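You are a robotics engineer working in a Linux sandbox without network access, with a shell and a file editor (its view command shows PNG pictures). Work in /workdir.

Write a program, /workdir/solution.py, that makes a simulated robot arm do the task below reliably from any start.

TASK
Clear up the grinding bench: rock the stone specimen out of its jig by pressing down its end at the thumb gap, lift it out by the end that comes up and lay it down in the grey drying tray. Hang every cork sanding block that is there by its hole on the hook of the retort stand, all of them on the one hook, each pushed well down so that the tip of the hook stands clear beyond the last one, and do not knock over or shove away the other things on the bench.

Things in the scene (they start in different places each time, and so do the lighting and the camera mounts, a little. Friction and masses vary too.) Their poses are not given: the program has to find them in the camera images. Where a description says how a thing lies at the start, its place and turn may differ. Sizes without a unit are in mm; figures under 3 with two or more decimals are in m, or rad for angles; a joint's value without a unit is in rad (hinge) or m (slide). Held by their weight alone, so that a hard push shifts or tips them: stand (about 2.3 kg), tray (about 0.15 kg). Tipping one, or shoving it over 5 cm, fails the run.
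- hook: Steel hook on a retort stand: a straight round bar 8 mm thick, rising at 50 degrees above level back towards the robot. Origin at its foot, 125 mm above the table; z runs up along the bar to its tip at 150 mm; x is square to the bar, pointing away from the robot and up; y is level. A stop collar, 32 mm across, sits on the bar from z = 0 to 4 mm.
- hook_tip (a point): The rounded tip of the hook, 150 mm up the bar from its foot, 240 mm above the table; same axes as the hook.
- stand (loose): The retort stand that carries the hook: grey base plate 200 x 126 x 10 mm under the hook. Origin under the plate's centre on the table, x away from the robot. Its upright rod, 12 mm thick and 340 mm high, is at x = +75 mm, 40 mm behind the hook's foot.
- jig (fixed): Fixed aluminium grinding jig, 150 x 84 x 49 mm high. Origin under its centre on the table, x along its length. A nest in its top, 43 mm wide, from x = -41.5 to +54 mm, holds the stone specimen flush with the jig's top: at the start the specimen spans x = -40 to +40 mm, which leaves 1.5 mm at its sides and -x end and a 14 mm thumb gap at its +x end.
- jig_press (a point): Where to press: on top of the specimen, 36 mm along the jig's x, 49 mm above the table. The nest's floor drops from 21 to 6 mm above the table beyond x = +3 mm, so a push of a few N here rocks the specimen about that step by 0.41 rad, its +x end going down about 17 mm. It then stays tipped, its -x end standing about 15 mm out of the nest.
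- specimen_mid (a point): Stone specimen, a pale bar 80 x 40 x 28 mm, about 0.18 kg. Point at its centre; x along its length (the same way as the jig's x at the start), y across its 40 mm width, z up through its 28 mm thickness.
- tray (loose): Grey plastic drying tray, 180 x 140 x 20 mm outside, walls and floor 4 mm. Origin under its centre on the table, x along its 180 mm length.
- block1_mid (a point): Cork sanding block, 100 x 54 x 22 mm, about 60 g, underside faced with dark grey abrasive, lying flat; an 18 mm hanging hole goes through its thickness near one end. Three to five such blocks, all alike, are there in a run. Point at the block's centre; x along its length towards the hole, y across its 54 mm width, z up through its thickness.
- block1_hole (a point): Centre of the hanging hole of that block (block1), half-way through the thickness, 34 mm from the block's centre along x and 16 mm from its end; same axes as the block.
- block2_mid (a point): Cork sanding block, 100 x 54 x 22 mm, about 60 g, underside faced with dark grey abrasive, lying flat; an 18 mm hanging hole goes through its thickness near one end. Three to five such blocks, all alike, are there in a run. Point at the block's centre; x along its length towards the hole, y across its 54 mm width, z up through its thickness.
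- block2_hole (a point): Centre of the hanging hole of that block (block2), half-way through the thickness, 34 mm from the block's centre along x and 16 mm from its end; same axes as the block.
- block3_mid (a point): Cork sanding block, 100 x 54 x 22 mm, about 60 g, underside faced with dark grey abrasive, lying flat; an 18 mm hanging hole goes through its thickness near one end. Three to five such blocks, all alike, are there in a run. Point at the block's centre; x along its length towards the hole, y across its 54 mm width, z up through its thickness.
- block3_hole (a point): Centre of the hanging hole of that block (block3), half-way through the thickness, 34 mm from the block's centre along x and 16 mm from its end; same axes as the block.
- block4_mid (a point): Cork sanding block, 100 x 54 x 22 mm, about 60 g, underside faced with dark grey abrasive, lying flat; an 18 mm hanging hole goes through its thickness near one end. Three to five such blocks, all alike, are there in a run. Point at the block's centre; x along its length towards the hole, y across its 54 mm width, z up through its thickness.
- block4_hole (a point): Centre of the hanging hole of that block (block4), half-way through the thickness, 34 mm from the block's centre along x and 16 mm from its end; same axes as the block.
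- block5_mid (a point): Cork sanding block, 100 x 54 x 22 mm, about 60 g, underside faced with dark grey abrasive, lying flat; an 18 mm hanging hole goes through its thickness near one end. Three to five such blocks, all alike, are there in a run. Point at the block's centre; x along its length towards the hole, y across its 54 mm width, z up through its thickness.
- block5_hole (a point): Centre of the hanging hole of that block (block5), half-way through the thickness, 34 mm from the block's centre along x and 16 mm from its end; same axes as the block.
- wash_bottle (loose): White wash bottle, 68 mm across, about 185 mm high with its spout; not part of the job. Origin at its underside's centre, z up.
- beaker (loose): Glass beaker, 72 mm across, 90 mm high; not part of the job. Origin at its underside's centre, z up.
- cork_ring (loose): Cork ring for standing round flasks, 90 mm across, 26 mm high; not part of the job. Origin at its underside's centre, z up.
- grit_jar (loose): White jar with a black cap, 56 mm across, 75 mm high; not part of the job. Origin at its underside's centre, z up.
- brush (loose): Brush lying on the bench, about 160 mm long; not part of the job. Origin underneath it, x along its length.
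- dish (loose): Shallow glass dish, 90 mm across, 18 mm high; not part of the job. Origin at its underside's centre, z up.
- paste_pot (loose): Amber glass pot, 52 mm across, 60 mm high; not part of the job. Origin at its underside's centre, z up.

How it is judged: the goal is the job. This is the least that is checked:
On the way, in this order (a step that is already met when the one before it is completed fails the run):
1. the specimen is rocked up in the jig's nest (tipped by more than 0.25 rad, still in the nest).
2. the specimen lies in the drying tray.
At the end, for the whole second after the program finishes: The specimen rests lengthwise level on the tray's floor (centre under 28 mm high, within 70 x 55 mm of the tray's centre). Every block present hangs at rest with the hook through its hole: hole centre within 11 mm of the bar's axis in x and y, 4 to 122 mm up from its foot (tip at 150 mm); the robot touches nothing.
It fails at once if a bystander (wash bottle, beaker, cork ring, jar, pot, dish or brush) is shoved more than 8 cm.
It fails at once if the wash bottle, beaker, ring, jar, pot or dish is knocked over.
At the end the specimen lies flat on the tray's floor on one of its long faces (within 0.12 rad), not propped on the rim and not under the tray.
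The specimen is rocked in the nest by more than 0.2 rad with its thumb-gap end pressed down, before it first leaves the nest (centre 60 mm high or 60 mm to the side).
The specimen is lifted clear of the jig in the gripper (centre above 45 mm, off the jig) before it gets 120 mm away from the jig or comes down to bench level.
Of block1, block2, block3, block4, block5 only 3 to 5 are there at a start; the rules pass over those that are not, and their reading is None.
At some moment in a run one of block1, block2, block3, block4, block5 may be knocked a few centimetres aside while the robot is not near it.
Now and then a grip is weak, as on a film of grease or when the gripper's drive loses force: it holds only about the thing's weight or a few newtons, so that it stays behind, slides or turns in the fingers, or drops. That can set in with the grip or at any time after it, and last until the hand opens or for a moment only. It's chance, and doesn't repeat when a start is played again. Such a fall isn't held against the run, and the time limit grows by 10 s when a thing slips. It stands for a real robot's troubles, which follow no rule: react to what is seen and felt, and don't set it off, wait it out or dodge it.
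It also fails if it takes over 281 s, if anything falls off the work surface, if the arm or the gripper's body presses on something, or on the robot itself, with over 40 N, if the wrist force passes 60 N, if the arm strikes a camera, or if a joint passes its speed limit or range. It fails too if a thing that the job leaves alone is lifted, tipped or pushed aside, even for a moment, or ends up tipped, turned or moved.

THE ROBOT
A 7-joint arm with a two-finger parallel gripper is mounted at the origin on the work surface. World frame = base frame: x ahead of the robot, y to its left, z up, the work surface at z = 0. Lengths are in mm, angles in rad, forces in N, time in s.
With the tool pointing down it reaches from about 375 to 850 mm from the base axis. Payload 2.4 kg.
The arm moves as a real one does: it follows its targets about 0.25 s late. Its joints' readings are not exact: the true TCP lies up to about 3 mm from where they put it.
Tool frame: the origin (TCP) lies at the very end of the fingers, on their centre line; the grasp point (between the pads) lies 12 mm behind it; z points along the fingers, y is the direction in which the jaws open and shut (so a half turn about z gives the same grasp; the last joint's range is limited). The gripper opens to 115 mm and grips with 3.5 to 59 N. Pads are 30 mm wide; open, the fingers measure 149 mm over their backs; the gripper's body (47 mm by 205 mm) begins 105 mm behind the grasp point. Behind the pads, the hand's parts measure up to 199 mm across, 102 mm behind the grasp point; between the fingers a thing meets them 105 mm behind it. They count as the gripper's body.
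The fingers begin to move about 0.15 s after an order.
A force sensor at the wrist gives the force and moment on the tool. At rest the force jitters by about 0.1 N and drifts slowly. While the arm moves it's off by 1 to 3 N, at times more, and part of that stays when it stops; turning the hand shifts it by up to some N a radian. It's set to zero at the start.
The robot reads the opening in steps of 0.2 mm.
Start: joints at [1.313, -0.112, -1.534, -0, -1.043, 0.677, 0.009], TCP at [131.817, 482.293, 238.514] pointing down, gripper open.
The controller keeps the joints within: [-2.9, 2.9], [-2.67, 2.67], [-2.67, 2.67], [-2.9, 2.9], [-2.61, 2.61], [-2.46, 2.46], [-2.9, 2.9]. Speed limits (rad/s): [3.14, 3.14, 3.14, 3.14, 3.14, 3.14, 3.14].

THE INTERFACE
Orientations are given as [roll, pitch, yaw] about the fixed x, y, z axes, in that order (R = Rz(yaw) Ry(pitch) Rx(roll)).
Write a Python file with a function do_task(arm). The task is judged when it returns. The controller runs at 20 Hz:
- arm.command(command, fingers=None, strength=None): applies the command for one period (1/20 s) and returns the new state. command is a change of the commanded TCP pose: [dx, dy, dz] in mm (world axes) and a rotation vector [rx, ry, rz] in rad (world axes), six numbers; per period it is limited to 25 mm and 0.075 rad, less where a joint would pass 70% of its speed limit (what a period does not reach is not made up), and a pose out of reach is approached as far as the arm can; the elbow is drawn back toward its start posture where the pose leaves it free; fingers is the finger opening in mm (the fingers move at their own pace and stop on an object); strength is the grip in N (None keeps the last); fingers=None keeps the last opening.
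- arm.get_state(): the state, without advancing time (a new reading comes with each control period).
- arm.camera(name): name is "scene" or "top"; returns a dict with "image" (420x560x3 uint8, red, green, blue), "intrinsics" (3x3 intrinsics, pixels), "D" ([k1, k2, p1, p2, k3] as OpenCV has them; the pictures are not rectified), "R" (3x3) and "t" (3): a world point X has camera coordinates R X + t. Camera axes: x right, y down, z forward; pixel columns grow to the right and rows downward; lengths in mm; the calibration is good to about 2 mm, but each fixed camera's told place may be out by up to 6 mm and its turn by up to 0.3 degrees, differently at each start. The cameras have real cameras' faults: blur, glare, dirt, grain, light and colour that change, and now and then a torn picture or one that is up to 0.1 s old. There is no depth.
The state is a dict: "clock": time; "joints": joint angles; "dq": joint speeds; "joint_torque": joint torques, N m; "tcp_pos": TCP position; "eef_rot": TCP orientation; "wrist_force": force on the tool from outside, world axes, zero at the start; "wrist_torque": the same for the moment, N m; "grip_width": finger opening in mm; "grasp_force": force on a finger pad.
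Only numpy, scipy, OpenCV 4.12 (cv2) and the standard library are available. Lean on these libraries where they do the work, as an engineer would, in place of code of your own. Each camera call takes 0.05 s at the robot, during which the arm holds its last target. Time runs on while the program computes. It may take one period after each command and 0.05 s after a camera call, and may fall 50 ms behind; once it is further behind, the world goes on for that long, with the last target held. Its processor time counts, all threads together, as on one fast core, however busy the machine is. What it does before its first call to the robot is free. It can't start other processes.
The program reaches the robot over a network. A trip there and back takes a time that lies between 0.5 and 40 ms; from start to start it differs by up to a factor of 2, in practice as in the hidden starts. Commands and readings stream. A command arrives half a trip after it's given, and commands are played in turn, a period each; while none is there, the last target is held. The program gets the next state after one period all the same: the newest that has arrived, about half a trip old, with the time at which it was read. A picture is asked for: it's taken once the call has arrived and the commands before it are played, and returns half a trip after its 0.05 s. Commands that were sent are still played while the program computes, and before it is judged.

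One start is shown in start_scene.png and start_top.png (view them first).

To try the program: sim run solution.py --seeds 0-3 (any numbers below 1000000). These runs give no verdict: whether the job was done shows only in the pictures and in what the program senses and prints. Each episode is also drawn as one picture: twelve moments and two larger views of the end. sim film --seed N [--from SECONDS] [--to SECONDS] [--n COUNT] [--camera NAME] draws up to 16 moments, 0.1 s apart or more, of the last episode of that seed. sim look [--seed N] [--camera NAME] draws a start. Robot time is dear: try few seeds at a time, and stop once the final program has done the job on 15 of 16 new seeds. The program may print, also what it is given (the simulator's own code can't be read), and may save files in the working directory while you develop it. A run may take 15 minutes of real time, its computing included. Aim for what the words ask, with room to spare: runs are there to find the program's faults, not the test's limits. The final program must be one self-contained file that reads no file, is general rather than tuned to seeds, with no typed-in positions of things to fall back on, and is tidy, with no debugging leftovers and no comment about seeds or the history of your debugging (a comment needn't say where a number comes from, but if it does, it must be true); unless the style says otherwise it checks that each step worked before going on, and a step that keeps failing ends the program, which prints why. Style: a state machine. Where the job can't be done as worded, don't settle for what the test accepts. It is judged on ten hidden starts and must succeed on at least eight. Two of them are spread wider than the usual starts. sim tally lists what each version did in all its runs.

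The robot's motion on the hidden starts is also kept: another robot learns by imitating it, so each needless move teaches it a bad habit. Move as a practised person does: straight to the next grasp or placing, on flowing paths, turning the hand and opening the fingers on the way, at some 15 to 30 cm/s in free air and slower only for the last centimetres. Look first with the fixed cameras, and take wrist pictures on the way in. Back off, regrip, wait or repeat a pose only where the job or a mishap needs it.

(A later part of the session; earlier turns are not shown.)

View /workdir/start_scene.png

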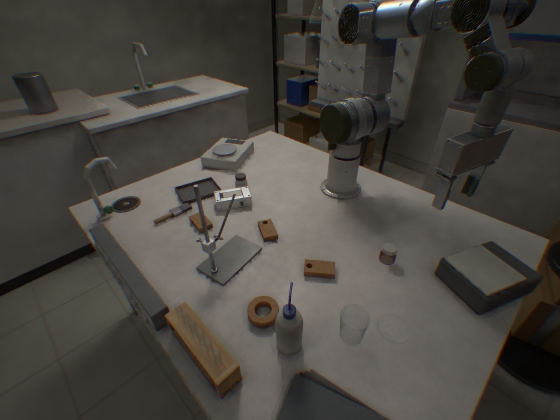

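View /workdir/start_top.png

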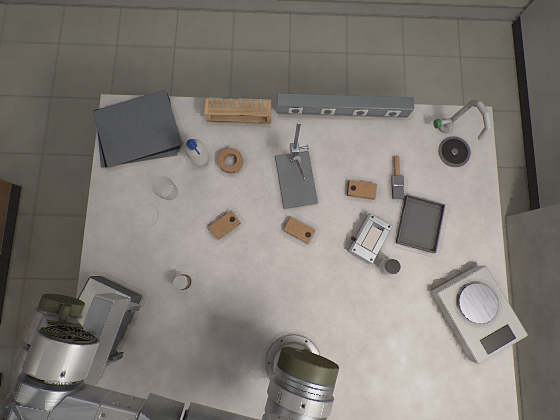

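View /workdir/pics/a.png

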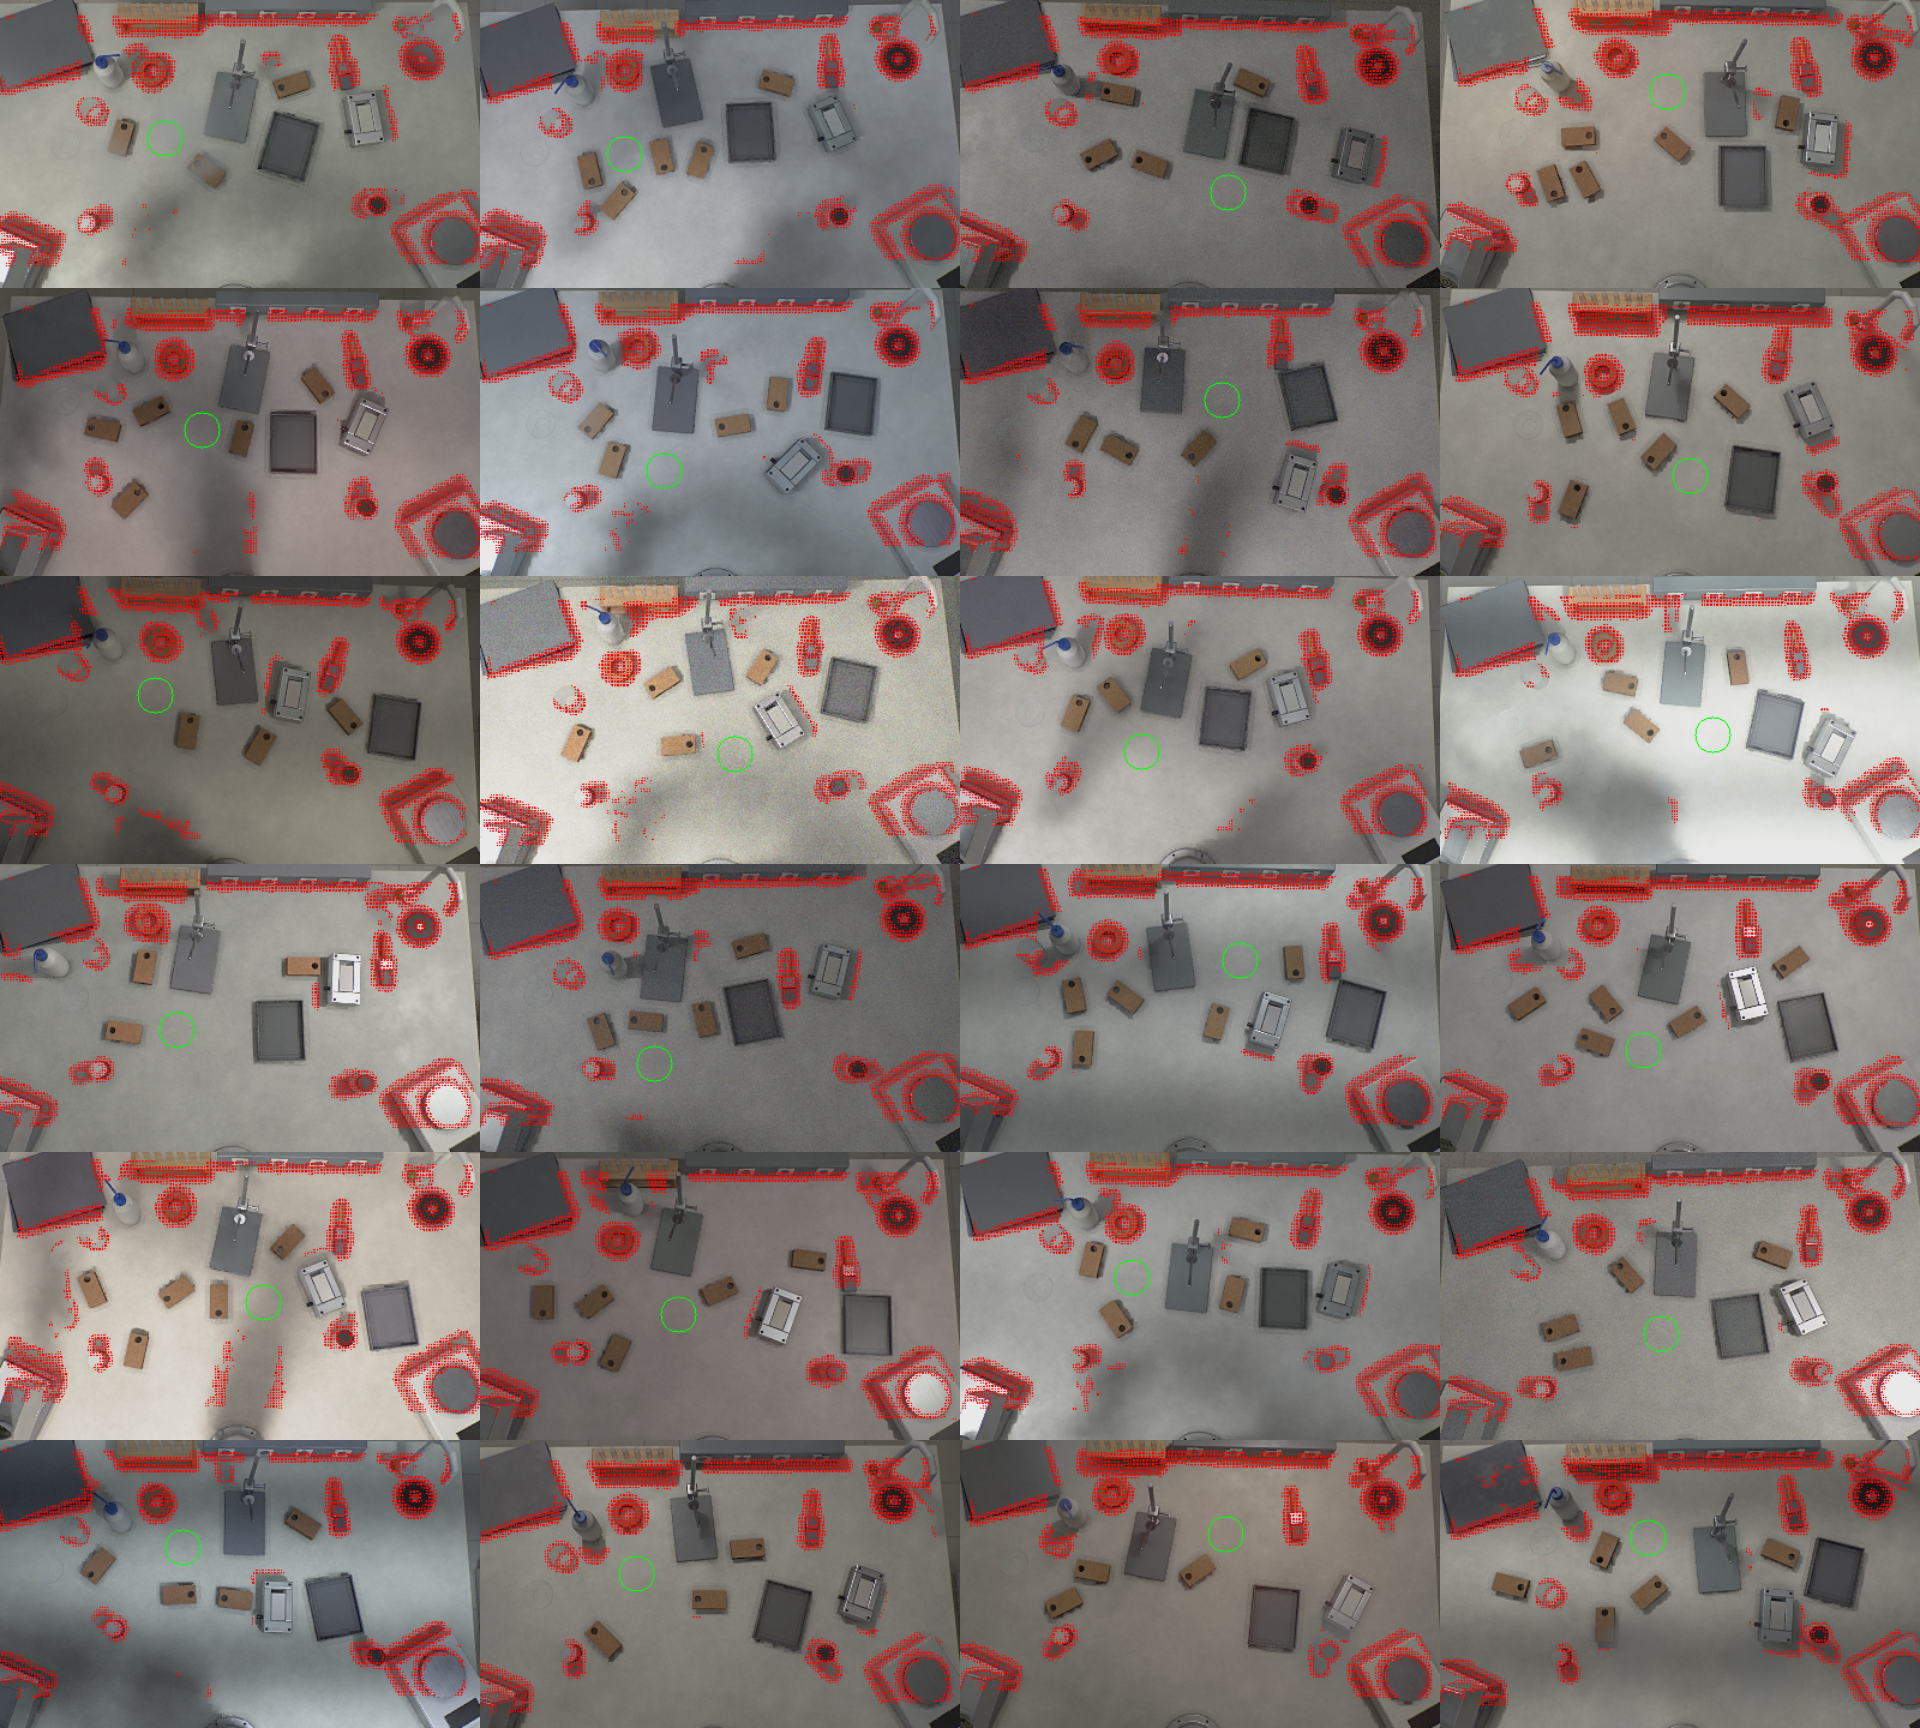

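```bash
cd /workdir; cat > r.sh <<'E'
sim run ${2:-dev.py} --seeds $1 > last.txt; grep -vE "^    [01]:|^  printed|drawn|route [1-9][0-9] 10|s  (carry_to_hook|sight_block|thread_block|survey)$" last.txt | sed 's/(forces smoothed.*limit)//'
E
sh r.sh 1,3,4,5
```

```text
seed 1: ran (82.62 s, 1.23 s of it while the program computed)
  peaks : {'wrist_N': 16.63, 'joint_speed': 0.46}
       0.0 s  pick_block
       grasp [334. 294.  11.] -0.72 0.0 [-10.  -0.  -6.] [ 0.   -0.   -0.72] 74 0.0
       load [ 1.83  1.26  3.95 -0.02] [0.97 0.95]
       est [-0.1 -1.4 -3.   0.4] [ 0.7 -0.4  0.7]
       seat touch 1.0
      11.0 s  pick_block
       grasp [426. 377.  11.] -2.89 0.0 [-10.   0.  -6.] [ 0.   -0.    3.39] 74 0.0
       load [ 0.33 -0.44  2.19 -0.02] [0.96 0.95]
       stand 38 [ 1.5 -0.   0. ]
       est [ 0.1 -1.2 -3.   0.2] [ 0.1 -0.3 -0.1]
       seat touch 1.6
      23.5 s  pick_block
       grasp [464. 162.  11.] -2.92 0.0 [-10.   0.  -6.] [ 0.   -0.    0.23] 74 0.3
              the grip gave way
       load [-0.39 -0.24  2.13  0.03] [0.96 0.97]
       stand 38 [ 0.8 -0.   0. ]
       est [ 0.4 -1.1 -3.   0.2] [-0.6 -0.2 -0. ]
       seat touch 1.6
      34.5 s  pick_block
       grasp [451.  47.  11.] -0.35 0.0 [-10.   0.  -6.] [ 0.   -0.   -0.35] 74 0.0
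       load [ 0.38 -0.26  2.57 -0.02] [0.91 0.94]
       stand 38 [0.4 0.1 0. ]
       est [ 0.4 -1.1 -3.   0.3] [-0.1 -0.3  0. ]
       seat touch 3.3
      43.8 s  pick_block
       grasp [ 686. -194.   11.] 1.25 0.0 [-10.   0.  -6.] [ 0.   -0.    1.25] 74 0.0
              a block has moved
      45.8 s  find_block
       near [(0.0, array([-70., 122.,   0.]), np.float64(0.04)), (np.float64(0.97), array([-32.,  48.,   0.]), np.float64(0.84))]
      46.5 s  pick_block
       grasp [ 654. -146.   11.] 1.49 2.0 [ 0.  0. -6.] [ 0.   -0.   -0.08] 114 None
      50.0 s  set_block_down
              the grip gave way
      50.9 s  set_block_down
              a block has been laid down for a new grasp
      55.0 s  find_block
       near [(0.0, array([138.,  96.,  11.]), np.float64(0.03)), (np.float64(0.98), array([ 3.,  2., 11.]), np.float64(1.0))]
      56.4 s  pick_block
       grasp [428.  66.  11.] 1.56 0.0 [-10.   0.  -6.] [ 0.   -0.    1.56] 74 0.0
       load [-1.34  0.24  1.74 -0.02] [0.94 0.94]
       stand 37 [0.2 0.1 0. ]
       est [ 0.4 -1.4 -2.4  0.8] [-1.2 -0.1 -0.5]
       seat touch 4.6
      65.5 s  rock_specimen
       press 0.42 touch [[40.8, -0.6, 34.4], [13.4, -0.5, 46.7]] -0.7
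      69.8 s  lift_specimen
       grip 39.0 [-0.3  0.2  0.9] [-13.4  -0.8  50.2]
      72.0 s  lay_specimen
       lay lost [  29.3 -251.5   34.2] 29.7
              the specimen slipped back into the nest
      73.5 s  lift_specimen
       grip 39.0 [ 0.  -0.2  0.5] [-14.2  -0.4  50. ]
      75.3 s  lay_specimen
       lay touch [ 1.4 -0.3  1.6] 39.7
      79.2 s  check_hook
       stand 42 [-0.4 -0.1  0. ]
       stack [ 1.0725e+02  1.0000e-02  2.3000e-01 -6.9300e+00] [np.float64(0.93), np.float64(0.8)] 114.0
    Done: 5 blocks hang on the hook, the last 107 mm up; the specimen is in the tray.
    runs/r2884_643.pkl
seed 3: ran (73.33 s, 1.89 s of it while the program computed)
  peaks : {'wrist_N': 9.66, 'joint_speed': 0.68}
       0.0 s  pick_block
       grasp [350. 392.  11.] -2.75 0.5 [-10.   0.  -6.] [ 0.   -0.    3.53] 66 0.0
       load [ 2.51 -2.3   2.87 -0.03] [0.92 0.92]
       est [-1.8  2.1 -1.6  1.3] [-0.1 -0.3  0.5]
       seat None -5.8
              a block was not felt to seat
      13.7 s  find_fallen_block
       stand 46 [-0. -0.  0.]
       fallen 0.21 [ 549. -210.   12.] [0.06 0.49 0.87] False
       stack [20.51  0.    0.21 -2.08] [np.float64(0.9), np.float64(0.67)] 20.0
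      17.9 s  pick_block
       grasp [363. 291.  11.] 0.53 0.0 [-10.  -0.  -6.] [ 0.   -0.    0.53] 74 0.0
       load [-0.18  0.28  2.9  -0.02] [0.92 0.92]
       stand 40 [0.2 0.  0. ]
       est [-1.6  2.  -2.2  1.1] [-0.   0.2  0.4]
       seat touch 1.4
      28.8 s  pick_block
       grasp [493. 316.  11.] -1.48 0.0 [-10.   0.  -6.] [ 0.   -0.   -1.48] 74 0.0
       load [ 1.16  0.83  3.22 -0.03] [0.92 0.92]
       stand 40 [ 0.9 -0.2  0. ]
       near [(np.float64(0.99), array([-23.,  67.,   0.]), np.float64(1.0)), (np.float64(0.99), array([-23.,  68.,   0.]), np.float64(1.0))]
       est [-1.5  1.5 -2.7  0.7] [0.4 0.3 0.5]
       seat touch 1.5
      40.4 s  pick_block
       grasp [453.  99.  11.] 0.87 0.0 [-10.   0.  -6.] [ 0.   -0.    0.87] 74 0.0
    RESYNC [ 0.0443917   2.52949233 -0.4151219   0.00427073  0.00401963 -0.00605965]
       load [ 0.32  1.    2.64 -0.03] [0.94 0.93]
       stand 39 [1.  0.3 0. ]
       est [-1.4  1.3 -2.8  0.6] [-0.   0.8  0.2]
       seat touch 2.7
      49.3 s  pick_block
       grasp [ 579. -315.   11.] 2.95 3.6 [-10.  -0.  -6.] [ 0.   -0.   -0.19] 67 0.0
       blind [0.   0.05]
       load [ 3.03  0.23 -1.26 -0.08] [0.95 0.95]
       stand 38 [-0.2  0.3  0. ]
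       seat touch 3.0
      58.7 s  rock_specimen
       press 0.42 touch [[39.3, -1.1, 36.5], [11.9, -1.0, 48.8]] 0.8
      63.7 s  lift_specimen
       grip 38.5 [0.3 1.  1.1] [-13.1   0.4  51.1]
      66.1 s  lay_specimen
       lay touch [ 1.5 -1.1  3.9] 39.3
      70.0 s  check_hook
       stand 40 [0.2 0.  0. ]
       stack [ 1.0599e+02  2.0000e-02  1.3000e-01 -3.0600e+00] [np.float64(0.89), np.float64(0.95)] 114.0
    Done: 5 blocks hang on the hook, the last 106 mm up; the specimen is in the tray.
    runs/r3129_644.pkl
seed 4: ran (71.77 s, 1.97 s of it while the program computed)
  peaks : {'wrist_N': 9.36, 'joint_speed': 0.41}
       0.0 s  pick_block
       grasp [295. 327.  11.] -0.75 0.0 [-10.   0.  -6.] [ 0.   -0.   -0.75] 72 0.0
       load [-1.58  0.9   0.81 -0.02] [0.94 0.88]
       est [ 2.3 -0.6  0.5  1.2] [-0.9  0.6 -0.2]
       seat touch -0.3
      11.6 s  pick_block
       grasp [505. 418.  11.] 1.38 0.0 [-10.   0.  -6.] [ 0.   -0.    1.38] 74 0.0
       load [-0.03  0.01 -0.33 -0.02] [0.94 0.89]
       stand 41 [ 0.7 -0.4  0. ]
       est [ 2.2 -0.6  0.5  1.1] [ 0.1 -0.  -0.1]
       seat touch -0.1
      22.2 s  pick_block
       grasp [564. 274.  11.] -1.09 0.0 [-10.  -0.  -6.] [ 0.   -0.   -1.09] 74 0.0
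              the grip gave way
       load [-1.37  1.15 -0.52 -0.02] [0.94 0.89]
       stand 40 [ 0.9 -0.1  0. ]
       est [ 2.3 -0.5  1.   1.6] [-1.   1.1 -0.1]
       seat touch -0.4
      32.8 s  pick_block
       grasp [484.  -3.  11.] -0.25 0.0 [-10.   0.  -6.] [ 0.   -0.   -0.25] 74 0.0
       load [-0.88  0.77  0.6  -0.  ] [0.95 0.88]
       stand 38 [1.2 0.  0. ]
       est [ 2.3 -0.7  0.9  1.6] [0.1 0.5 0.3]
       seat None -5.8
              a block was not felt to seat
      41.8 s  find_fallen_block
       stand 45 [-0.3  0.2  0. ]
       fallen 0.16 [830.  16.   7.] [0.1  0.27 0.96] True
       stack [83.37  0.    0.11 -3.1 ] [np.float64(0.96), np.float64(0.93)] 90.5
      45.5 s  pick_block
       grasp [ 652. -236.   11.] -2.52 0.0 [-10.   0.  -6.] [ 0.   -0.   -2.52] 74 0.0
       load [-2.31  1.52 -1.46 -0.01] [0.94 0.88]
       stand 38 [ 0.4 -0.1  0. ]
       est [ 3.4 -0.8  1.   1. ] [-0.1  1.1 -0.5]
       seat touch 2.6
      58.1 s  rock_specimen
       press 0.42 touch [[39.9, -0.8, 35.6], [12.6, -0.8, 47.9]] 0.1
      62.2 s  lift_specimen
       grip 38.8 [0.2 0.2 1.6] [-14.3  -0.   50.5]
      64.6 s  lay_specimen
       lay touch [ 1.4 -0.3  2.6] 39.5
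      68.4 s  check_hook
       stand 43 [-0.6  0.3  0. ]
       stack [ 1.085e+02  1.000e-02  1.500e-01 -2.790e+00] [np.float64(0.98), np.float64(0.85)] 114.0
    Done: 5 blocks hang on the hook, the last 108 mm up; the specimen is in the tray.
    runs/r2895_512.pkl
seed 5: ran (59.9 s, 1.05 s of it while the program computed)
  peaks : {'wrist_N': 9.92, 'joint_speed': 0.68}
       0.0 s  pick_block
       grasp [409. 299.  11.] -0.31 0.0 [-10.   0.  -6.] [ 0.   -0.   -0.31] 74 0.0
       load [-1.33 -1.08 -2.99  0.08] [0.94 0.91]
       seat touch 1.9
      10.1 s  pick_block
       grasp [527. 350.  11.] 2.45 0.0 [-10.   0.  -6.] [ 0.   -0.    2.45] 74 0.0
       load [ 2.5  -1.55  3.22  0.02] [0.94 0.91]
       stand 43 [ 1.  -0.3  0. ]
       est [-1.7  1.5 -0.6  0.4] [ 0.  -0.   0.2]
       seat touch 1.1
      21.6 s  pick_block
       grasp [509. -60.  11.] 1.73 0.0 [-10.  -0.  -6.] [ 0.   -0.    1.73] 74 0.0
       blind [0.   0.21]
       load [-2.78 -0.1   0.12  0.01] [0.93 0.92]
       stand 42 [1. 0. 0.]
       est [-1.5  1.3 -0.1  0.7] [-1.7 -0.4 -0.6]
       seat touch 1.2
      32.8 s  pick_block
       grasp [ 603. -198.   11.] 2.99 0.0 [-10.   0.  -6.] [ 0.   -0.   -0.15] 69 0.0
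       load [-3.12 -0.09 -0.88 -0.  ] [0.92 0.93]
       stand 41 [0.8 0.  0. ]
       est [-0.2  1.5 -0.1  0.4] [-0.7  0.1 -0.6]
       seat touch 2.4
      43.4 s  rock_specimen
       press 0.42 touch [[40.7, -0.1, 34.1], [13.3, -0.1, 46.4]] -1.1
      49.2 s  lift_specimen
       grip 39.2 [-0.3  0.4  1.4] [-13.6   0.1  49.9]
      51.4 s  lay_specimen
       lay weak [-173.8  197.    24.5] 39.3
              the grip gave way
      52.3 s  lay_specimen
       lay touch [ 1.7 -1.6 -0.6] 39.7
      56.5 s  check_hook
       stand 46 [-0.1 -0.   0. ]
       stack [82.22  0.14  0.11 -5.17] [np.float64(0.92), np.float64(0.86)] 90.5
    Done: 4 blocks hang on the hook, the last 82 mm up; the specimen is in the tray.
    runs/r2984_761.pkl
4 run
```

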